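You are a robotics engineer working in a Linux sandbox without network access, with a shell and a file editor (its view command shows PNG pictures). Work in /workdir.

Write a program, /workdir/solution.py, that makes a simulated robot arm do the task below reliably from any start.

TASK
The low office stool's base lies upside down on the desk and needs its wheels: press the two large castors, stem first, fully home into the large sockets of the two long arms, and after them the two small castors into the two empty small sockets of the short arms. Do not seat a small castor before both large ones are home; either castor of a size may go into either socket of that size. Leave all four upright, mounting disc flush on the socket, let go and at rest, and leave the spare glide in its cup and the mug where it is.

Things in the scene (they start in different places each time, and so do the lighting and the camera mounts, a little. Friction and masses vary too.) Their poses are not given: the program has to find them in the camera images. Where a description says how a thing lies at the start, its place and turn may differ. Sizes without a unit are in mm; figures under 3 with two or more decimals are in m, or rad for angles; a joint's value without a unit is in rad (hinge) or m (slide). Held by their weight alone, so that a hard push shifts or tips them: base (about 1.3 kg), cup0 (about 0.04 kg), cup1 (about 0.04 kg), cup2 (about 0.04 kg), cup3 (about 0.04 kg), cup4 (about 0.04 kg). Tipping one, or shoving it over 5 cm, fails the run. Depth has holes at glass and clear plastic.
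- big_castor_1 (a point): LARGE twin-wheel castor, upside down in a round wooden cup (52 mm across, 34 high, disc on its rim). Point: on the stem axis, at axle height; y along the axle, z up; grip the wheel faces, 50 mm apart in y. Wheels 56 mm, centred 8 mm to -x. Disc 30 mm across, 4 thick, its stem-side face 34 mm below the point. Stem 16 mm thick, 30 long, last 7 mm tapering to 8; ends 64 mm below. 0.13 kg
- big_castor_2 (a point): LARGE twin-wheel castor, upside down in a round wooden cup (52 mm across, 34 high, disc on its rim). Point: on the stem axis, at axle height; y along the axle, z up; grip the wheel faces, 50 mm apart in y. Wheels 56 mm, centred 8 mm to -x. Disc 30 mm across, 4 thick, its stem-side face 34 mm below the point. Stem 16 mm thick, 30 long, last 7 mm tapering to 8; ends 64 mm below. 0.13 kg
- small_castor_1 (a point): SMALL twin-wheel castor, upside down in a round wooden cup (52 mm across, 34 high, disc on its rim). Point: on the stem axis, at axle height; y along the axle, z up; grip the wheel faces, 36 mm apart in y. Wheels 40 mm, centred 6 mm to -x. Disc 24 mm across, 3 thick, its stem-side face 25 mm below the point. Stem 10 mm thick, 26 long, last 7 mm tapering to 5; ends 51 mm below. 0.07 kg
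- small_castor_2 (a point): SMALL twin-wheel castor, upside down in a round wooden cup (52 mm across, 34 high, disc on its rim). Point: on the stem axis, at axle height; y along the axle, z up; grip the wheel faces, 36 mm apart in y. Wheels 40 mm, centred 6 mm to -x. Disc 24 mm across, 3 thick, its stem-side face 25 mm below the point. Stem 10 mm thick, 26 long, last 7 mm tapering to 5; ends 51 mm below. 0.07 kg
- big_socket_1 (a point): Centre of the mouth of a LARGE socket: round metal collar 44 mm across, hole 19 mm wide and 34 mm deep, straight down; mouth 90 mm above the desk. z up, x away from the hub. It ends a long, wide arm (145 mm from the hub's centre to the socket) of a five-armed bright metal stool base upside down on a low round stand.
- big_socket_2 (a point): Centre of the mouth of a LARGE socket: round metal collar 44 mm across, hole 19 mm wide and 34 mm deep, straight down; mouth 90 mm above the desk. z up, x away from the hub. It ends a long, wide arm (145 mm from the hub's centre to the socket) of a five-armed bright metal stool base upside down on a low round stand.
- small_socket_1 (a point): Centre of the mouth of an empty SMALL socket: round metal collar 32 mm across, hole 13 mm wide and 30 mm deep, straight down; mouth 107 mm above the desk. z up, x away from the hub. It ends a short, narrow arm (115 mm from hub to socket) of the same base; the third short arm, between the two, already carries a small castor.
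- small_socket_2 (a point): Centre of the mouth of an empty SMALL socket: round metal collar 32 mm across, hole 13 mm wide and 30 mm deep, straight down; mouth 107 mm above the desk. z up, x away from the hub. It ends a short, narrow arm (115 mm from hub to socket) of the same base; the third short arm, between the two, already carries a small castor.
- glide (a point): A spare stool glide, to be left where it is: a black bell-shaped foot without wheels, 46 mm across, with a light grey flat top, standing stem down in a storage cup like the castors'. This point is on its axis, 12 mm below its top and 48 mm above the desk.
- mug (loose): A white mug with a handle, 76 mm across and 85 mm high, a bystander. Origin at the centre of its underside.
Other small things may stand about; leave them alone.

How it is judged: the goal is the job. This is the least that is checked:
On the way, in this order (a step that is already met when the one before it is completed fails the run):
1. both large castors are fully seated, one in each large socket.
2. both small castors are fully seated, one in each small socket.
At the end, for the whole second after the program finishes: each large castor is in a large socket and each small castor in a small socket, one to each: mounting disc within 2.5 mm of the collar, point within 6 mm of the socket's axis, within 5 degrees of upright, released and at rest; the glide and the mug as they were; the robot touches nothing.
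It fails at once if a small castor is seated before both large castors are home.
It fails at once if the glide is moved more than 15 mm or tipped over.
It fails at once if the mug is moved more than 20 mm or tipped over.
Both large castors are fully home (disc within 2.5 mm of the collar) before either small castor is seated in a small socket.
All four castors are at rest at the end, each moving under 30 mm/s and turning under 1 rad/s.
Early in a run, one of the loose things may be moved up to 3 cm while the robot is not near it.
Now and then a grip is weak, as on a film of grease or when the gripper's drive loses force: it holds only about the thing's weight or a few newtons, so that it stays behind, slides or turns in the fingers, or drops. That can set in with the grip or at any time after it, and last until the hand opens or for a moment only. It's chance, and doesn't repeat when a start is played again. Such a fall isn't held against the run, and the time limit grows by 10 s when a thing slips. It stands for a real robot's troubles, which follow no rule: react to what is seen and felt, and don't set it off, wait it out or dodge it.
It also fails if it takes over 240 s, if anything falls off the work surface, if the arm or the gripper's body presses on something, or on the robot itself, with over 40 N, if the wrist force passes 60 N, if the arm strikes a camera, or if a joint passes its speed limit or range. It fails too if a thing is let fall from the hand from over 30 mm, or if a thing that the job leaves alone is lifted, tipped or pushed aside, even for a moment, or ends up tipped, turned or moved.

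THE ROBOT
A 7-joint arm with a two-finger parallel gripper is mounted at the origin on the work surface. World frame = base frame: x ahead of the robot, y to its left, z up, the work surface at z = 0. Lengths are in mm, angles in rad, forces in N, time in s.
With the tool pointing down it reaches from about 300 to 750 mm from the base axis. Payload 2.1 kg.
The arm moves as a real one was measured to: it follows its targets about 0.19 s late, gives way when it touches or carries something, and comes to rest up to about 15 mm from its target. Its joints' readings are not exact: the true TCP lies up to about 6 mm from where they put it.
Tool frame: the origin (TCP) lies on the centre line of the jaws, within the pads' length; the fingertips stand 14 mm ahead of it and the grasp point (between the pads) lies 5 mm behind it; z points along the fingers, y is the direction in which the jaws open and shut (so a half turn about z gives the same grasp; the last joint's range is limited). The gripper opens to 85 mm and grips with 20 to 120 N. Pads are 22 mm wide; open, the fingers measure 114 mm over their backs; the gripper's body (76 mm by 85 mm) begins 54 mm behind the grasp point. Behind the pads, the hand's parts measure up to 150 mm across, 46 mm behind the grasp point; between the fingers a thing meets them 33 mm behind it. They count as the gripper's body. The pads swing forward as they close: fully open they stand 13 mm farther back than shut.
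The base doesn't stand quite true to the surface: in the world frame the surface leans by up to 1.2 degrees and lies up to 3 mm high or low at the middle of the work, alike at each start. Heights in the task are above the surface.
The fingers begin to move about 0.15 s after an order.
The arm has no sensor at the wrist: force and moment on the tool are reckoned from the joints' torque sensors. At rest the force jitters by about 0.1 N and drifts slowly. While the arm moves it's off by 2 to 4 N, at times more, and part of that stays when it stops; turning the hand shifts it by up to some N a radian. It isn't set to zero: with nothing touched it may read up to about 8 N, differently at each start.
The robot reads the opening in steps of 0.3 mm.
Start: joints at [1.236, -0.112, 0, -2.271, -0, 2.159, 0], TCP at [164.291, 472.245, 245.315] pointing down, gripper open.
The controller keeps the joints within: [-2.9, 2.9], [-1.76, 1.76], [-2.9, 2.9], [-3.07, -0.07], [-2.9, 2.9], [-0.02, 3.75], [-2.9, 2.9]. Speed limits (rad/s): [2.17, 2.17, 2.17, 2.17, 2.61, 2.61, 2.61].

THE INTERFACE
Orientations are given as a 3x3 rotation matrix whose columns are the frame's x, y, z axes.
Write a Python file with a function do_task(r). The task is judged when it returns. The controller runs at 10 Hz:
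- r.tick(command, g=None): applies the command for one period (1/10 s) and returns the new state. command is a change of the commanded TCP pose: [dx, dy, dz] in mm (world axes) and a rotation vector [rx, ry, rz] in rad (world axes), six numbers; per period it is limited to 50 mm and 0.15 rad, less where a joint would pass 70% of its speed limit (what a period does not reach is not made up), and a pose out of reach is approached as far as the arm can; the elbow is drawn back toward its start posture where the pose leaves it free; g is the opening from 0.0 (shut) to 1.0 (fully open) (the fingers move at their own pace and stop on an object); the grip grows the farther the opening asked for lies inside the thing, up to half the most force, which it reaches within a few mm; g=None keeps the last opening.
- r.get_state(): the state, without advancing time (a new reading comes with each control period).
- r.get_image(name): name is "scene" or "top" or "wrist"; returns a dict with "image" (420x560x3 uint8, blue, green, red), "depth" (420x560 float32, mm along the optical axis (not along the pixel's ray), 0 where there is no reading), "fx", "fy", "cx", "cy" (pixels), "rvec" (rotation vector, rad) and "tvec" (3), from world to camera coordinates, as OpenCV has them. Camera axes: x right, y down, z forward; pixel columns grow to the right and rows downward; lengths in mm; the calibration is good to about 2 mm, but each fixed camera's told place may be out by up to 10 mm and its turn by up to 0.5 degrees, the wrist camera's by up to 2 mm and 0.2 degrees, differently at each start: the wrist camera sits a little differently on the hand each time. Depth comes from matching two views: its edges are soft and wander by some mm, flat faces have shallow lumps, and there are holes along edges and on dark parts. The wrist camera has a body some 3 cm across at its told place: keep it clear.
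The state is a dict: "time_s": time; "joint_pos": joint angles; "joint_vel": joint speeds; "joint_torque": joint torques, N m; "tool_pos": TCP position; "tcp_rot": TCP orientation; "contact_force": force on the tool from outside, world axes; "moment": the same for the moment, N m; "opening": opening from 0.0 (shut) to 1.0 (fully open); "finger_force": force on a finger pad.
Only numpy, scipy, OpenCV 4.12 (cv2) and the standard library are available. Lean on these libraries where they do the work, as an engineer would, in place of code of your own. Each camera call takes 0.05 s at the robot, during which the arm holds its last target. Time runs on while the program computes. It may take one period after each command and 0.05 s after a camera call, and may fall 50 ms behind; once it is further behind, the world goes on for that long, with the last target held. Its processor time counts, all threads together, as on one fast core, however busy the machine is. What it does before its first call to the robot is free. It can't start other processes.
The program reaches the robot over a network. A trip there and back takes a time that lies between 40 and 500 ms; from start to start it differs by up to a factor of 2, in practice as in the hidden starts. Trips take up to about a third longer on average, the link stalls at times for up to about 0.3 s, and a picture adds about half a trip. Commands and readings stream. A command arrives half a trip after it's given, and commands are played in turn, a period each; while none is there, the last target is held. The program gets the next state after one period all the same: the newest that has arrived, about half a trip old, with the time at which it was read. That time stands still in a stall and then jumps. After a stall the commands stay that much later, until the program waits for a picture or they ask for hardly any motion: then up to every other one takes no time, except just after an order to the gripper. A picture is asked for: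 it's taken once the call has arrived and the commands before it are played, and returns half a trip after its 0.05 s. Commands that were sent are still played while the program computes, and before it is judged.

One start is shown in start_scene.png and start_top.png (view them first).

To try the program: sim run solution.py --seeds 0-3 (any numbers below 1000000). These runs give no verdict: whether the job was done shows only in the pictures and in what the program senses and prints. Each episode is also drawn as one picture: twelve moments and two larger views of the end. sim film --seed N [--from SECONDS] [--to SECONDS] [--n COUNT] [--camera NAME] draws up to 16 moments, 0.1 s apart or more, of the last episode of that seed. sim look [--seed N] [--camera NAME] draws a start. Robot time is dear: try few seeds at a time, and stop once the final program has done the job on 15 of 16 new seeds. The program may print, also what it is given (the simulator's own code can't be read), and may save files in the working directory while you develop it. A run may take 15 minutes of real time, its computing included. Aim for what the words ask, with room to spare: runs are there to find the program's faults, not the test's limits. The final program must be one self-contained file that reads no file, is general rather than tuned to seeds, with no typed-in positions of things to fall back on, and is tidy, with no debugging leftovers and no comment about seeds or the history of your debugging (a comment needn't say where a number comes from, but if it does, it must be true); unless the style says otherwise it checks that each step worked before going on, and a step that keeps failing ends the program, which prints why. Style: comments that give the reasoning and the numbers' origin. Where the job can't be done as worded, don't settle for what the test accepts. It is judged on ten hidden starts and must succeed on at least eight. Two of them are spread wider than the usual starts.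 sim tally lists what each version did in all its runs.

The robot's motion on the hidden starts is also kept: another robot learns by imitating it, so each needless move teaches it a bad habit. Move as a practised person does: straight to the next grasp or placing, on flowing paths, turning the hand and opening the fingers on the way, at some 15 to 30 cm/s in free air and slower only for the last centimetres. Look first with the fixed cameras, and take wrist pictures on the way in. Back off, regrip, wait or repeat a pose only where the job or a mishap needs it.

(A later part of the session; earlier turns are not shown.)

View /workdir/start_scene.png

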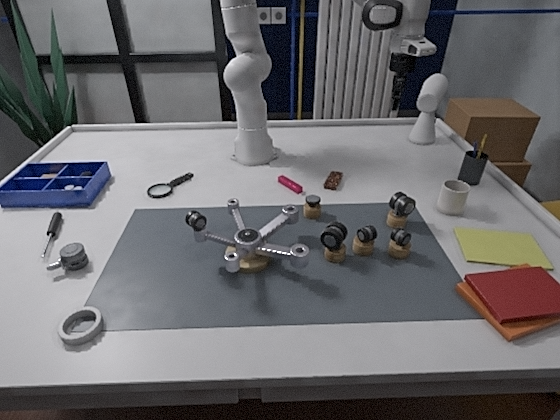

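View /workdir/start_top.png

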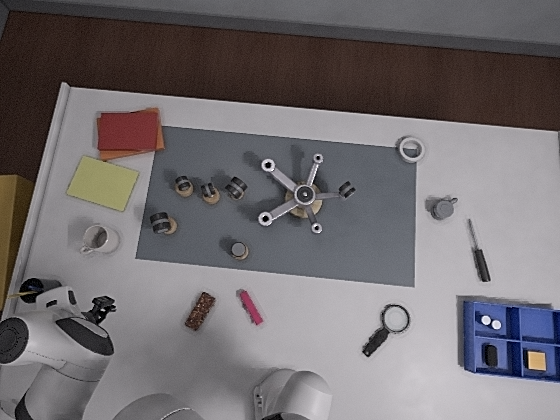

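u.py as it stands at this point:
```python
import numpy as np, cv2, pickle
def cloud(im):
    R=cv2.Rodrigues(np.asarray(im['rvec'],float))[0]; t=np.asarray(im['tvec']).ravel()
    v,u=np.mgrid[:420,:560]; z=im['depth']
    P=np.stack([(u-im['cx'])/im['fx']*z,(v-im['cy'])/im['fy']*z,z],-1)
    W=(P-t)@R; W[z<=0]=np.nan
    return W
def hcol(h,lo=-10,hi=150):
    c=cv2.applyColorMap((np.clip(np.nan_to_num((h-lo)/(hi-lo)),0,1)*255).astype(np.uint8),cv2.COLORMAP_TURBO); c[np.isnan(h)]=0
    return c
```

```bash
cd /workdir; cat > ex1.py <<'E'
import numpy as np, pickle
from scipy.spatial.transform import Rotation as Ro
def down(y): 
    c,s=np.cos(y),np.sin(y); return np.array([[c,s,0],[s,-c,0],[0,0,-1.]])
def do_task(r):
    s=r.get_state(); S={'p':np.array([164.291,472.245,245.315]),'R':down(1.236)}
    log=[];ims=[]
    def tick(p,R,g=None):
        s=r.tick(np.r_[p-S['p'],Ro.from_matrix(R@S['R'].T).as_rotvec()],g); S['p']=p;S['R']=R
        log.append(dict(s,cp=p,cR=R)); return s
    def go(p,yaw,v=220,g=None,hold=12):
        p=np.array(p,float);p0=S['p'];R0=S['R'];rv=Ro.from_matrix(down(yaw)@R0.T).as_rotvec()
        n=int(max(np.linalg.norm(p-p0)/v*15,np.linalg.norm(rv)/1.2*15,4))
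        for i in range(1,n+1):
            u=i/n;u=u*u*(3-2*u);tick(p0+(p-p0)*u,Ro.from_rotvec(rv*u).as_matrix()@R0,g)
        for i in range(hold): tick(S['p'],S['R'])
    def pic(n='wrist'): ims.append((r.get_image(n),r.get_state(),len(log)))
    go([590,290,220],.5,hold=0);pic();go([590,290,220],.5);pic()
    go([590,290,160],.5);pic()
    go([590,290,160],-1);pic()
    go([535,143,150],0);pic()
    go([515,350,150],1);pic()
    go([550,-100,260],0);pic()
    go([630,-320,210],0);pic()
    go([630,-320,210],-1.5);pic()
    go([440,-190,210],0);pic()
    for d in [(2,0,0),(0,2,0),(0,0,2),(-2,0,0),(0,-2,0),(0,0,-2),(-5,0,0),(0,-5,0),(0,0,-5)]:
        go(S['p']+d,0,hold=8)
    go(S['p'],0,g=0.7);pic()
    go(S['p'],0,g=0.4);pic()
    pickle.dump((log,ims),open('/workdir/data/ex1.pkl','wb'))
E
sim run ex1.py --seeds 0; cat > v3.py <<'E'
from u import *
from scipy.spatial.transform import Rotation as Ro
np.set_printoptions(precision=1,suppress=True,linewidth=200)
log,ims=pickle.load(open('data/ex1.pkl','rb'))
for i,l in enumerate(log):
    if i<75 or i%3==0: print(i,'%.2f'%l['time_s'],l['cp'],l['tool_pos']-l['cp'],np.degrees(Ro.from_matrix(l['tcp_rot']@l['cR'].T).as_rotvec()),l['contact_force'],'%.2f'%l['opening'])
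T=[np.hstack([im['image'],hcol(cloud(im)[...,2])]) for im,s,k in ims]
cv2.imwrite('pics/a.png',np.vstack([np.hstack(T[i:i+2]) for i in (0,2,4)]))
cv2.imwrite('pics/b.png',np.vstack([np.hstack(T[i:i+2]) for i in (6,8,10)]))
for im,s,k in ims:
    R=cv2.Rodrigues(im['rvec'])[0];C=-R.T@im['tvec'];print(k,s['time_s'],s['tcp_rot'].T@(C-s['tool_pos']),im.keys())
E
python3 v3.py
```

View /workdir/pics/a.png

View /workdir/pics/b.png

```text
seed 0: ran (50.0 s)
  peaks (forces smoothed over 0.04 s; joint_speed as a share of its limit): {'wrist_N': 1.39, 'joint_speed': 0.53}
seed 0 drawn, picture: /workdir/pics/film_9_0.png
1 run
0 0.00 [165.6 471.7 245.2] [-1.8 -0.8 -1.1] [-0.1  0.1  0.1] [ 2.4  3.  -4.9] 1.00
1 0.03 [169.4 470.1 245. ] [-5.5  0.9 -0.9] [-0.1  0.1  0.5] [ 2.4  3.  -4.9] 1.00
2 0.15 [175.5 467.5 244.6] [-11.6   3.5  -0.5] [-0.1  0.1  1.1] [ 2.4  2.9 -4.9] 1.00
3 0.25 [183.7 463.9 244.2] [-19.9   7.   -0. ] [-0.1  0.1  1.9] [ 2.3  2.8 -4.8] 1.00
4 0.33 [193.9 459.6 243.6] [-30.1  11.4   0.6] [-0.1  0.1  2.9] [ 2.2  2.8 -4.9] 1.00
5 0.42 [206.  454.4 242.8] [-41.9  16.4   1.3] [-0.1  0.1  4.1] [ 2.   2.7 -5. ] 1.00
6 0.52 [219.6 448.6 242. ] [-53.9  21.6   2. ] [-0.1  0.1  5.2] [ 1.3  2.9 -5.9] 1.00
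7 0.63 [234.7 442.1 241.1] [-63.7  25.8   2.5] [-0.2  0.1  6.1] [ 1.8  3.2 -5.3] 1.00
8 0.72 [251.1 435.1 240.2] [-73.9  30.1   3.1] [-0.2  0.2  6.9] [ 1.6  4.4 -6.8] 1.00
9 0.83 [268.6 427.6 239.1] [-80.2  32.7   3.6] [-0.2  0.3  7.2] [ 1.2  3.9 -3.7] 1.00
10 0.96 [287.1 419.7 238. ] [-84.1  33.8   4.2] [-0.2  0.4  7.3] [ 2.2  3.8 -6.2] 1.00
11 1.06 [306.3 411.5 236.9] [-90.   35.7   5. ] [-0.2  0.5  7.7] [ 1.9  3.5 -5.2] 1.00
12 1.12 [326.1 403.  235.7] [-100.2   39.4    5.8] [-0.2  0.6  8.7] [ 2.4  3.7 -5.2] 1.00
13 1.20 [346.3 394.3 234.5] [-109.2   41.9    6.4] [-0.2  0.7  9.5] [ 3.   3.9 -5.8] 1.00
14 1.36 [366.8 385.5 233.3] [-104.3   36.3    5.1] [-0.2  0.9  8.8] [ 1.8  3.6 -5.5] 1.00
15 1.45 [387.4 376.7 232. ] [-109.    36.8    5. ] [-0.2  0.9  9.2] [ 2.6  2.6 -5.9] 1.00
16 1.56 [407.9 367.9 230.8] [-109.5   36.1    5.1] [-0.1  0.9  9.2] [ 1.8  3.3 -5.7] 1.00
17 1.63 [428.2 359.3 229.6] [-115.3   38.2    5.6] [-0.1  0.9  9.8] [ 3.3  2.4 -5.3] 1.00
18 1.72 [448.  350.8 228.4] [-118.6   39.3    6. ] [-0.1  0.8 10.1] [ 3.5  3.4 -6.4] 1.00
19 1.84 [467.2 342.6 227.3] [-112.3   36.3    5.9] [-0.2  0.6  9.5] [ 1.9  3.  -5.8] 1.00
20 1.92 [485.7 334.7 226.2] [-115.2   37.4    6.1] [-0.2  0.5  9.9] [ 3.9  3.2 -5.7] 1.00
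21 2.06 [503.2 327.2 225.2] [-103.1   31.9    5.5] [-0.4  0.1  8.9] [ 2.7  2.  -6.2] 1.00
22 2.12 [519.6 320.1 224.2] [-107.4   33.6    5.7] [-0.5 -0.1  9.4] [ 2.6  2.5 -5.9] 1.00
23 2.22 [534.7 313.7 223.3] [-102.3   31.7    5.3] [-0.6 -0.3  8.9] [ 1.8  2.  -6.5] 1.00
24 2.34 [548.3 307.8 222.5] [-91.3  27.8   4.4] [-0.5 -0.6  7.9] [ 4.2  2.4 -7. ] 1.00
25 2.46 [560.3 302.7 221.8] [-81.1  24.6   3.5] [-0.3 -0.8  7. ] [ 4.3  2.4 -5.7] 1.00
26 2.54 [570.6 298.3 221.2] [-77.5  23.8   2.6] [-0.3 -1.   6.8] [ 3.8  2.3 -5.5] 1.00
27 2.62 [578.8 294.8 220.7] [-75.3  23.5   1.9] [-0.3 -1.1  6.6] [ 4.2  2.7 -5.3] 1.00
28 2.76 [584.9 292.2 220.3] [-62.1  18.7   1.1] [-0.3 -1.1  5.2] [ 4.7  2.3 -5.6] 1.00
29 2.84 [588.7 290.6 220.1] [-54.4  15.3   0.9] [-0.3 -1.1  4.4] [ 3.7  1.5 -5.9] 1.00
30 2.96 [590. 290. 220.] [-40.3   8.9   0.2] [-0.3 -1.1  3.1] [ 4.3  1.8 -4.8] 1.00
31 3.62 [590. 290. 220.] [-1.9 -5.4 -3.5] [-0.6 -1.   0.1] [ 3.  2. -6.] 1.00
32 3.67 [590. 290. 220.] [-1.9 -5.1 -3.4] [-0.6 -1.   0.1] [ 3.2  2.1 -5.8] 1.00
33 3.82 [590. 290. 220.] [-2.  -4.5 -3. ] [-0.5 -1.   0.2] [ 3.7  1.7 -6. ] 1.00
34 3.88 [590. 290. 220.] [-2.  -4.4 -3. ] [-0.5 -1.   0.2] [ 3.5  1.6 -5.9] 1.00
35 4.02 [590. 290. 220.] [-2.1 -4.2 -3. ] [-0.5 -1.   0.2] [ 3.3  2.3 -5.7] 1.00
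36 4.07 [590. 290. 220.] [-2.2 -4.  -3.1] [-0.5 -1.   0.2] [ 3.4  2.6 -5.6] 1.00
37 4.23 [590. 290. 220.] [-2.4 -3.3 -3.3] [-0.3 -0.9  0.2] [ 4.5  2.1 -5.6] 1.00
38 4.31 [590. 290. 220.] [-2.5 -3.1 -3.4] [-0.2 -0.8  0.2] [ 4.8  1.9 -6.3] 1.00
39 4.38 [590. 290. 220.] [-2.5 -2.9 -3.5] [-0.1 -0.8  0.2] [ 3.8  1.6 -6.7] 1.00
40 4.53 [590. 290. 220.] [-2.6 -2.4 -3.6] [ 0.1 -0.7  0.2] [ 4.3  1.3 -5.4] 1.00
41 4.60 [590. 290. 220.] [-2.7 -2.1 -3.7] [ 0.2 -0.6  0.2] [ 4.2  1.5 -5.6] 1.00
42 4.72 [590. 290. 220.] [-2.8 -1.7 -3.8] [ 0.3 -0.6  0.2] [ 3.9  1.7 -5.2] 1.00
43 4.83 [590. 290. 220.] [-2.9 -1.3 -3.9] [ 0.4 -0.5  0.3] [ 3.9  1.5 -5.7] 1.00
44 4.93 [590. 290. 220.] [-2.9 -1.  -4. ] [ 0.5 -0.4  0.3] [ 4.   1.8 -6. ] 1.00
45 5.01 [590. 290. 220.] [-3.  -0.7 -4. ] [ 0.6 -0.4  0.3] [ 3.5  1.5 -6.3] 1.00
46 5.12 [590. 290. 220.] [-3.1 -0.5 -4.1] [ 0.7 -0.4  0.3] [ 3.7  1.2 -5.8] 1.00
47 5.77 [590.  290.  210.6] [-2.9 -0.3  5. ] [ 0.7 -0.3  0.3] [ 3.7  0.9 -5.6] 1.00
48 5.88 [590. 290. 190.] [-2.9 -0.3 25.7] [ 0.7 -0.3  0.3] [ 3.8  1.  -5.6] 1.00
49 5.97 [590.  290.  169.4] [-2.9 -0.3 46.3] [ 0.7 -0.3  0.3] [ 3.8  0.9 -5.5] 1.00
50 6.08 [590. 290. 160.] [-2.9 -0.3 55.7] [ 0.7 -0.3  0.3] [ 3.8  1.2 -5.7] 1.00
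51 6.18 [590. 290. 160.] [-3.  -0.2 55.2] [ 0.7 -0.3  0.3] [ 4.3  1.3 -5.1] 1.00
52 6.27 [590. 290. 160.] [-3.7 -0.4 51.9] [0.6 0.  0.3] [ 4.4  1.7 -5. ] 1.00
53 6.34 [590. 290. 160.] [-4.9 -0.9 44.6] [0.4 0.4 0.3] [ 5.1  2.4 -4.6] 1.00
54 6.48 [590. 290. 160.] [-5.  -1.5 22.1] [0.1 0.8 0.3] [ 4.5  1.5 -4.6] 1.00
55 6.58 [590. 290. 160.] [-5.2 -1.9  6.7] [-0.1  1.   0.2] [ 4.7  2.7 -6.2] 1.00
56 6.67 [590. 290. 160.] [-5.1 -2.  -3.5] [-0.2  1.2  0.3] [ 3.9  3.1 -6.6] 1.00
57 6.78 [590. 290. 160.] [-4.9 -1.8 -6. ] [-0.2  1.3  0.3] [ 3.4  2.3 -6.1] 1.00
58 6.88 [590. 290. 160.] [-4.5 -1.6 -5.9] [-0.2  1.2  0.3] [ 3.7  3.  -6.3] 1.00
59 6.96 [590. 290. 160.] [-4.4 -1.6 -5.9] [-0.1  1.2  0.3] [ 3.5  2.8 -5.9] 1.00
60 7.03 [590. 290. 160.] [-4.4 -1.6 -5.9] [-0.1  1.2  0.3] [ 3.5  2.5 -6.2] 1.00
61 7.18 [590. 290. 160.] [-4.4 -1.5 -6. ] [-0.1  1.2  0.3] [ 3.4  2.9 -5.9] 1.00
62 7.28 [590. 290. 160.] [-4.3 -1.6 -6. ] [-0.1  1.2  0.3] [ 3.8  2.9 -6. ] 1.00
63 7.98 [590. 290. 160.] [-4.3 -1.6 -6.3] [-0.1  1.2  1. ] [ 4.5  2.8 -6.2] 1.00
64 8.09 [590. 290. 160.] [-4.3 -1.6 -6.3] [-0.1  1.2  3.2] [ 4.6  3.1 -6.1] 1.00
65 8.19 [590. 290. 160.] [-4.3 -1.6 -6.3] [-0.1  1.2  6.6] [ 4.6  2.9 -6.1] 1.00
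66 8.28 [590. 290. 160.] [-4.3 -1.5 -6.3] [-0.   1.2 11.1] [ 4.4  2.9 -6. ] 1.00
67 8.39 [590. 290. 160.] [-4.3 -1.5 -6.3] [ 0.   1.2 16.2] [ 4.   2.5 -5.7] 1.00
68 8.49 [590. 290. 160.] [-4.3 -1.5 -6.3] [ 0.1  1.2 21.2] [ 4.9  2.  -5.4] 1.00
69 8.59 [590. 290. 160.] [-4.3 -1.5 -6.3] [ 0.1  1.2 25.7] [ 4.4  1.6 -6.1] 1.00
70 8.68 [590. 290. 160.] [-4.3 -1.5 -6.3] [ 0.2  1.2 30.6] [ 4.5  1.2 -5.3] 1.00
71 8.78 [590. 290. 160.] [-4.3 -1.5 -6.3] [ 0.2  1.2 34.1] [ 5.3  1.1 -5.6] 1.00
72 8.88 [590. 290. 160.] [-4.2 -1.7 -6.3] [ 0.2  1.2 36.1] [ 4.7  1.7 -5.9] 1.00
73 8.99 [590. 290. 160.] [-3.6 -2.9 -6.2] [ 0.1  1.1 37. ] [ 5.   0.4 -4.8] 1.00
74 9.07 [590. 290. 160.] [-3.1 -4.  -6.1] [-0.   1.1 38.9] [ 4.7 -0.8 -5.5] 1.00
75 9.15 [590. 290. 160.] [-2.6 -4.7 -5.9] [-0.2  1.1 40.5] [ 5.6  0.8 -5.2] 1.00
78 9.45 [590. 290. 160.] [-2.3 -4.7 -4.8] [-0.6  0.9 33.3] [ 4.8 -1.9 -5.5] 1.00
81 9.79 [590. 290. 160.] [-1.9 -4.4 -3.6] [-0.7  0.6 14.9] [ 4.1 -3.4 -5.6] 1.00
84 10.08 [590. 290. 160.] [-1.8 -4.3 -3.3] [-0.8  0.5  3.6] [ 3.9 -2.6 -5.4] 1.00
87 10.39 [590. 290. 160.] [-1.8 -4.3 -3.3] [-0.8  0.5  0.8] [ 4.  -4.3 -5.5] 1.00
90 10.68 [590. 290. 160.] [-2.3 -3.4 -3.4] [-0.7  0.5  0.5] [ 4.3 -4.4 -5.2] 1.00
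93 11.54 [588.9 287.1 159.8] [-2.5  1.2 -4.7] [-0.2  1.  -0.9] [ 2.8 -4.2 -6.4] 1.00
96 11.86 [575.7 251.9 157.4] [10.6 36.5 -2.3] [ -0.3   0.9 -14.6] [ 3.2 -4.1 -6.4] 1.00
99 12.16 [555.7 198.3 153.8] [30.1 81.1 -1.4] [ -0.9   0.9 -31.3] [ 3.9 -2.4 -5.5] 1.00
102 12.42 [539.1 153.9 150.7] [39.1 88.  -3.2] [ -1.    1.  -35.2] [ 3.9 -2.6 -5.9] 1.00
105 12.71 [535. 143. 150.] [25.4 46.  -4. ] [ -0.6   1.3 -20.6] [ 6.  -1.5 -5.1] 1.00
108 13.02 [535. 143. 150.] [ 6.8  6.  -5.3] [-0.2  1.4 -5.2] [ 5.7 -2.1 -6.5] 1.00
111 13.35 [535. 143. 150.] [-0.1  0.4 -4.8] [-0.   1.3 -1.4] [ 3.8 -1.  -5.2] 1.00
114 13.66 [535. 143. 150.] [-0.5  1.7 -5. ] [-0.   1.3 -1.1] [ 3.6 -0.2 -5.5] 1.00
117 14.50 [534.7 146.  150. ] [-0.2 -1.5 -5. ] [-0.   1.3 -1.9] [ 3.7  0.1 -5.3] 1.00
120 14.80 [531. 184. 150.] [  3.5 -39.4  -5. ] [ -0.2   1.3 -12.4] [ 3.7 -0.2 -5.4] 1.00
123 15.09 [525.  246.5 150. ] [  7.2 -93.1  -5. ] [ -0.3   1.2 -26.7] [ 4.8 -0.5 -4.4] 1.00
126 15.38 [519. 309. 150.] [   4.1 -117.1   -2.4] [ -0.1   0.9 -32.7] [ 3.4 -0.9 -5.7] 1.00
129 15.71 [515.3 347.  150. ] [ -0.4 -83.9   1.3] [  0.6  -0.1 -24.4] [ 5.5  2.2 -4.4] 1.00
132 16.00 [515. 350. 150.] [ -4.7 -30.5  -0.9] [ 0.9 -0.4 -9.8] [ 3.   2.6 -4.7] 1.00
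135 16.26 [515. 350. 150.] [-5.6 -4.7 -2. ] [ 0.9 -0.4 -2.6] [ 1.8  3.2 -4.4] 1.00
138 16.60 [515. 350. 150.] [-4.  -1.2 -2.3] [ 0.9 -0.3 -1.1] [ 3.1  3.5 -5.7] 1.00
141 16.92 [515. 350. 150.] [-3.1 -2.2 -2.5] [ 0.6 -0.4 -0.9] [ 3.2  3.  -6.1] 1.00
144 17.77 [515.4 344.6 151.3] [-2.5  2.1 -4.1] [ 0.1 -0.8  0. ] [ 1.9  1.4 -6.8] 1.00
147 18.07 [517.4 318.7 157.7] [ -4.1  27.4 -10.5] [ 0.1 -0.8  3.3] [ 2.7  2.7 -6.1] 1.00
150 18.34 [520.8 275.6 168.2] [ -2.8  62.9 -21.4] [-0.1 -0.8  7.8] [ 2.5  1.7 -6.2] 1.00
153 18.68 [525.1 220.2 181.7] [  1.3  94.5 -31.5] [-0.4 -0.7 11.9] [ 3.4  4.4 -5.5] 1.00
156 18.98 [530.  157.6 197. ] [  2.3 110.3 -34.5] [-0.5 -0.6 14.6] [ 1.6  2.9 -5.8] 1.00
159 19.27 [535.   92.4 213. ] [  2.1 115.7 -35.4] [-0.7 -0.6 15.7] [ 4.4  2.8 -6.2] 1.00
162 19.57 [539.9  29.8 228.3] [  1.3 112.9 -34.7] [-0.9 -0.5 15.6] [ 5.   2.8 -4.5] 1.00
165 19.85 [544.2 -25.6 241.8] [  0.2 107.4 -33.1] [-0.9 -0.4 15.1] [ 4.2  1.1 -5.4] 1.00
168 20.13 [547.6 -68.7 252.3] [ -1.7  91.3 -30. ] [-0.8 -0.4 13. ] [ 4.8  1.4 -5.3] 1.00
171 20.47 [549.6 -94.6 258.7] [ -3.8  57.6 -23. ] [-0.8 -0.4  8.7] [ 6.8  0.7 -5.4] 1.00
174 20.77 [ 550. -100.  260.] [ -3.2  22.4 -12.1] [-0.8 -0.6  4.2] [ 5.3  0.9 -5.4] 1.00
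177 21.07 [ 550. -100.  260.] [-3.5  1.  -4.6] [-0.8 -0.7  1.3] [ 5.3 -0.3 -4.7] 1.00
180 21.34 [ 550. -100.  260.] [-3.7 -2.7 -3.4] [-0.8 -0.7  0.8] [ 4.8  0.6 -4.1] 1.00
183 21.66 [ 550. -100.  260.] [-3.4 -1.3 -3.8] [-0.7 -0.7  0.8] [ 5.5  0.9 -6. ] 1.00
186 22.60 [ 550.9 -102.5  259.4] [-4.3  1.  -3.3] [-0.7 -0.7  0.7] [ 5.7  1.1 -5.6] 1.00
189 22.89 [ 562.5 -134.4  252.2] [-15.9  33.    4. ] [-0.7 -0.7  0.7] [ 5.9  1.3 -5.6] 1.00
192 23.19 [ 582.5 -189.5  239.7] [-33.4  78.3  15.3] [-0.8 -0.7 -0.1] [ 2.5  2.1 -5.7] 1.00
195 23.50 [ 604.7 -250.4  225.8] [-42.9  97.   20.8] [-1.  -0.5 -0.5] [ 4.6 -0.4 -5.7] 1.00
198 23.77 [ 622.6 -299.7  214.6] [-43.6  97.1  20.2] [-1.1 -0.6 -0.7] [ 4.7 -0.3 -5.9] 1.00
201 24.06 [ 630. -320.  210.] [-32.2  64.8  12.5] [-1.1 -0.5 -0.7] [ 4.7 -0.9 -6.8] 1.00
204 24.37 [ 630. -320.  210.] [-15.8  16.6   1.3] [-1.3 -0.2 -0.8] [ 6.  -1.6 -4.4] 1.00
207 24.68 [ 630. -320.  210.] [-6.4  0.  -4.5] [-1.3  0.  -0.8] [ 4.   0.7 -4.7] 1.00
210 24.98 [ 630. -320.  210.] [-3.3  1.6 -3.1] [-0.9 -0.2 -0.6] [ 4.6 -0.3 -5.7] 1.00
213 25.27 [ 630. -320.  210.] [-2.7  2.3 -3.1] [-0.5 -0.4 -0.6] [ 4.7 -0.6 -6.1] 1.00
216 26.41 [ 630. -320.  210.] [-1.7  3.7 -3.4] [ 0.  -0.7  5.9] [ 4.7 -0.8 -4.2] 1.00
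219 26.64 [ 630. -320.  210.] [-1.8  3.5 -3.4] [-0.1 -0.7 21.6] [ 4.6 -1.  -4.9] 1.00
222 26.92 [ 630. -320.  210.] [-2.   3.1 -3.4] [-0.2 -0.7 36.1] [ 4.9 -1.2 -5.9] 1.00
225 27.30 [ 630. -320.  210.] [-3.3  0.7 -3.2] [-0.3 -0.5 38.7] [ 5.7 -2.7 -7. ] 1.00
228 27.62 [ 630. -320.  210.] [-4.3 -0.8 -2.9] [-0.6 -0.2 40.4] [ 3.9 -2.2 -6.2] 1.00
231 27.91 [ 630. -320.  210.] [-4.4 -0.4 -3. ] [-0.6 -0.2 27.2] [ 4.  -4.1 -5. ] 1.00
234 28.17 [ 630. -320.  210.] [-4.6 -0.4 -3.2] [-0.6 -0.2 12.3] [ 2.5 -3.9 -6.4] 1.00
237 28.42 [ 630. -320.  210.] [-4.7 -0.3 -3.2] [-0.6 -0.2  3.4] [ 2.5 -4.7 -5.4] 1.00
240 28.80 [ 630. -320.  210.] [-4.5 -0.  -3.2] [-0.6 -0.2  0.7] [ 3.  -3.9 -5.6] 1.00
243 29.07 [ 630. -320.  210.] [-3.4  2.3 -3.6] [-0.4 -0.3  0.5] [ 2.4 -5.2 -5.5] 1.00
246 30.11 [ 615.9 -310.4  210. ] [11.4 -6.8 -4.2] [ 0.1 -0.5 -6. ] [ 1.9 -5.3 -6. ] 1.00
249 30.43 [ 580.7 -286.3  210. ] [ 46.8 -30.2  -4.5] [ -0.   -0.3 -21.4] [ 3.1 -5.6 -5.4] 1.00
252 30.68 [ 535. -255.  210.] [ 90.7 -59.2  -6.6] [ -0.    0.  -39.6] [ 2.7 -5.  -4.3] 1.00
255 31.00 [ 489.3 -223.7  210. ] [108.9 -71.9  -8.5] [  0.1   1.2 -46.3] [ 4.9 -5.3 -5.5] 1.00
258 31.27 [ 454.1 -199.6  210. ] [107.2 -69.2  -5.9] [  0.4   1.4 -44.9] [ 5.4 -4.3 -6.4] 1.00
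261 31.62 [ 440. -190.  210.] [ 65.6 -39.1  -4.7] [  0.9   1.5 -27. ] [ 4.7 -2.8 -4.4] 1.00
264 31.82 [ 440. -190.  210.] [ 36.6 -20.4  -4.3] [  0.9   1.5 -15. ] [ 5.4 -0.8 -5.2] 1.00
267 32.23 [ 440. -190.  210.] [ 1.  -2.1 -3.2] [ 0.7  1.3 -2. ] [ 4.3  0.5 -5.2] 1.00
270 32.52 [ 440. -190.  210.] [-1.4 -0.7 -3.4] [ 0.7  1.1 -1.1] [ 4.9 -0.1 -5.9] 1.00
273 32.82 [ 440. -190.  210.] [-1.2 -0.2 -3.4] [ 0.7  1.1 -1. ] [ 4.6 -0.7 -4.8] 1.00
276 33.76 [ 441.7 -190.   210. ] [-2.5  0.6 -3.4] [ 0.7  1.1 -0.9] [ 4.6 -0.  -4.7] 1.00
279 34.07 [ 442. -190.  210.] [-2.6  0.8 -3.4] [ 0.6  1.1 -0.9] [ 4.6 -0.2 -5. ] 1.00
282 34.36 [ 442. -190.  210.] [-2.1  1.4 -3.3] [ 0.6  1.1 -0.8] [ 5.6 -0.6 -5.1] 1.00
285 34.64 [ 442. -190.  210.] [-2.   1.7 -3.3] [ 0.6  1.1 -0.7] [ 5.4 -0.6 -4.5] 1.00
288 34.96 [ 442.  -188.3  210. ] [-1.9  0.  -3.3] [ 0.6  1.  -0.7] [ 5.5 -0.6 -4.4] 1.00
291 35.25 [ 442. -188.  210.] [-1.9 -0.3 -3.3] [ 0.6  1.  -0.7] [ 5.4 -0.6 -4.4] 1.00
294 35.57 [ 442. -188.  210.] [-1.4  0.9 -3.3] [ 0.6  1.  -0.6] [ 4.9 -1.6 -5. ] 1.00
297 35.83 [ 442. -188.  210.] [-1.2  1.4 -3.3] [ 0.6  1.  -0.5] [ 4.7 -1.2 -5. ] 1.00
300 36.12 [ 442.  -188.   211.7] [-1.3  1.3 -5. ] [ 0.7  1.  -0.5] [ 5.  -1.3 -4.5] 1.00
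303 36.43 [ 442. -188.  212.] [-1.2  1.3 -5.3] [ 0.7  1.  -0.5] [ 4.9 -1.2 -4.7] 1.00
306 36.74 [ 442. -188.  212.] [-1.2  1.3 -5.3] [ 0.7  1.  -0.5] [ 4.7 -1.  -4.7] 1.00
309 37.01 [ 442. -188.  212.] [-1.2  1.3 -5.3] [ 0.7  1.  -0.5] [ 4.9 -1.  -4.6] 1.00
312 37.35 [ 440.3 -188.   212. ] [ 0.5  1.4 -5.3] [ 0.7  1.  -0.5] [ 4.8 -1.2 -4.6] 1.00
315 37.64 [ 440. -188.  212.] [ 0.8  1.4 -5.3] [ 0.7  1.  -0.5] [ 5.  -1.5 -4.5] 1.00
318 37.94 [ 440. -188.  212.] [ 0.7  0.8 -4.8] [ 0.7  1.  -0.6] [ 4.7 -0.8 -4.6] 1.00
321 38.23 [ 440. -188.  212.] [ 0.7  0.7 -4.6] [ 0.7  0.9 -0.6] [ 4.9 -1.2 -4.9] 1.00
324 38.57 [ 440.  -189.7  212. ] [ 0.7  2.4 -4.6] [ 0.7  0.9 -0.6] [ 5.3 -1.1 -4.9] 1.00
327 38.82 [ 440. -190.  212.] [ 0.7  2.7 -4.6] [ 0.7  0.9 -0.6] [ 5.3 -1.1 -5.1] 1.00
330 39.13 [ 440. -190.  212.] [ 0.2  1.6 -4.6] [ 0.7  0.9 -0.8] [ 5.   1.2 -4.9] 1.00
333 39.42 [ 440. -190.  212.] [ 0.1  1.3 -4.6] [ 0.7  0.9 -0.8] [ 4.8  0.8 -5.1] 1.00
336 39.74 [ 440.  -190.   210.3] [ 0.1  1.3 -2.9] [ 0.7  0.9 -0.8] [ 4.9  0.9 -5.1] 1.00
339 40.06 [ 440. -190.  210.] [ 0.1  1.3 -2.6] [ 0.7  0.9 -0.8] [ 4.9  0.9 -5.2] 1.00
342 40.37 [ 440. -190.  210.] [-0.3  1.5 -3. ] [ 0.7  1.  -0.8] [ 5.   0.8 -5.1] 1.00
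345 40.64 [ 440. -190.  210.] [-0.5  1.6 -3.2] [ 0.7  1.  -0.8] [ 5.   1.2 -4.8] 1.00
348 40.97 [ 435.8 -190.   210. ] [ 3.8  1.5 -3.1] [ 0.7  1.  -0.8] [ 4.8  1.3 -4.7] 1.00
351 41.26 [ 435. -190.  210.] [ 4.3  1.5 -3.4] [ 0.7  1.  -0.8] [ 5.2  1.1 -4.6] 1.00
354 41.52 [ 435. -190.  210.] [ 1.7  1.4 -4.6] [ 0.8  1.2 -1. ] [ 4.9  1.2 -6. ] 1.00
357 41.85 [ 435. -190.  210.] [ 0.4  1.6 -4.1] [ 0.8  1.1 -1. ] [ 5.   0.8 -6. ] 1.00
360 42.12 [ 435.  -194.2  210. ] [ 0.4  5.9 -4.1] [ 0.8  1.1 -1. ] [ 5.3  0.7 -6. ] 1.00
363 42.47 [ 435. -195.  210.] [ 0.3  6.4 -4.1] [ 0.8  1.1 -1. ] [ 5.6  0.5 -5.8] 1.00
366 42.77 [ 435. -195.  210.] [-0.6  3.5 -4. ] [ 0.8  1.  -1. ] [ 6.3  0.2 -5.7] 1.00
369 43.06 [ 435. -195.  210.] [-0.8  3.1 -4. ] [ 0.8  1.  -1. ] [ 6.   0.6 -5.2] 1.00
372 43.37 [ 435.  -195.   205.8] [-0.7  3.1  0.2] [ 0.8  1.  -1. ] [ 6.1  0.8 -5.2] 1.00
375 43.66 [ 435. -195.  205.] [-0.6  3.   1. ] [ 0.8  1.  -1. ] [ 5.7  0.8 -4.9] 1.00
378 43.88 [ 435. -195.  205.] [-0.8  3.1 -0.2] [ 0.8  0.9 -1. ] [ 5.7  0.2 -5.7] 1.00
381 44.23 [ 435. -195.  205.] [-1.5  3.3 -1.5] [ 0.8  0.9 -1. ] [ 5.8 -1.3 -5.7] 1.00
384 44.56 [ 435. -195.  205.] [-1.4  3.3 -1.5] [ 0.8  0.9 -1. ] [ 5.7 -1.2 -5.8] 1.00
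387 44.84 [ 435. -195.  205.] [-1.4  3.3 -1.5] [ 0.8  0.9 -1. ] [ 5.5 -1.3 -6. ] 0.82
390 45.17 [ 435. -195.  205.] [-1.4  3.3 -1.5] [ 0.8  0.9 -1. ] [ 5.6 -1.4 -6.1] 0.70
393 45.46 [ 435. -195.  205.] [-1.4  3.3 -1.5] [ 0.8  0.9 -1. ] [ 5.6 -1.4 -6.1] 0.70
396 45.77 [ 435. -195.  205.] [-1.4  3.3 -1.5] [ 0.8  0.9 -1. ] [ 5.5 -1.4 -6.1] 0.70
399 46.61 [ 435. -195.  205.] [-1.4  3.3 -1.5] [ 0.8  0.9 -1. ] [ 5.6 -1.5 -6.2] 0.70
402 46.88 [ 435. -195.  205.] [-1.4  3.4 -1.5] [ 0.8  0.9 -1. ] [ 5.6 -1.5 -6. ] 0.70
405 47.23 [ 435. -195.  205.] [-1.4  3.4 -1.5] [ 0.8  0.9 -1. ] [ 5.5 -1.4 -6.1] 0.40
408 47.49 [ 435. -195.  205.] [-1.4  3.3 -1.5] [ 0.8  0.9 -1. ] [ 5.5 -1.3 -6. ] 0.40
411 47.77 [ 435. -195.  205.] [-1.4  3.4 -1.5] [ 0.8  0.9 -1. ] [ 5.3 -1.3 -5.9] 0.40
31 3.5167 [ -76.2    4.6 -128.9] dict_keys(['image', 'depth', 'fx', 'fy', 'cx', 'cy', 'rvec', 'tvec'])
47 5.6833 [ -71.5    7.7 -128. ] dict_keys(['image', 'depth', 'fx', 'fy', 'cx', 'cy', 'rvec', 'tvec'])
63 7.8917 [ -71.5    7.6 -128. ] dict_keys(['image', 'depth', 'fx', 'fy', 'cx', 'cy', 'rvec', 'tvec'])
93 11.4417 [ -71.4    7.7 -128.1] dict_keys(['image', 'depth', 'fx', 'fy', 'cx', 'cy', 'rvec', 'tvec'])
117 14.4083 [ -71.5    7.7 -127.9] dict_keys(['image', 'depth', 'fx', 'fy', 'cx', 'cy', 'rvec', 'tvec'])
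143 17.575 [ -71.5    7.6 -127.9] dict_keys(['image', 'depth', 'fx', 'fy', 'cx', 'cy', 'rvec', 'tvec'])
186 22.45 [ -71.5    7.7 -127.9] dict_keys(['image', 'depth', 'fx', 'fy', 'cx', 'cy', 'rvec', 'tvec'])
214 26.1167 [ -71.4    7.4 -128. ] dict_keys(['image', 'depth', 'fx', 'fy', 'cx', 'cy', 'rvec', 'tvec'])
244 29.7917 [ -71.4    7.8 -128. ] dict_keys(['image', 'depth', 'fx', 'fy', 'cx', 'cy', 'rvec', 'tvec'])
274 33.4667 [ -71.5    7.9 -127.9] dict_keys(['image', 'depth', 'fx', 'fy', 'cx', 'cy', 'rvec', 'tvec'])
398 46.3583 [ -71.5    7.7 -127.9] dict_keys(['image', 'depth', 'fx', 'fy', 'cx', 'cy', 'rvec', 'tvec'])
414 48.5583 [ -71.5    7.7 -127.9] dict_keys(['image', 'depth', 'fx', 'fy', 'cx', 'cy', 'rvec', 'tvec'])
```

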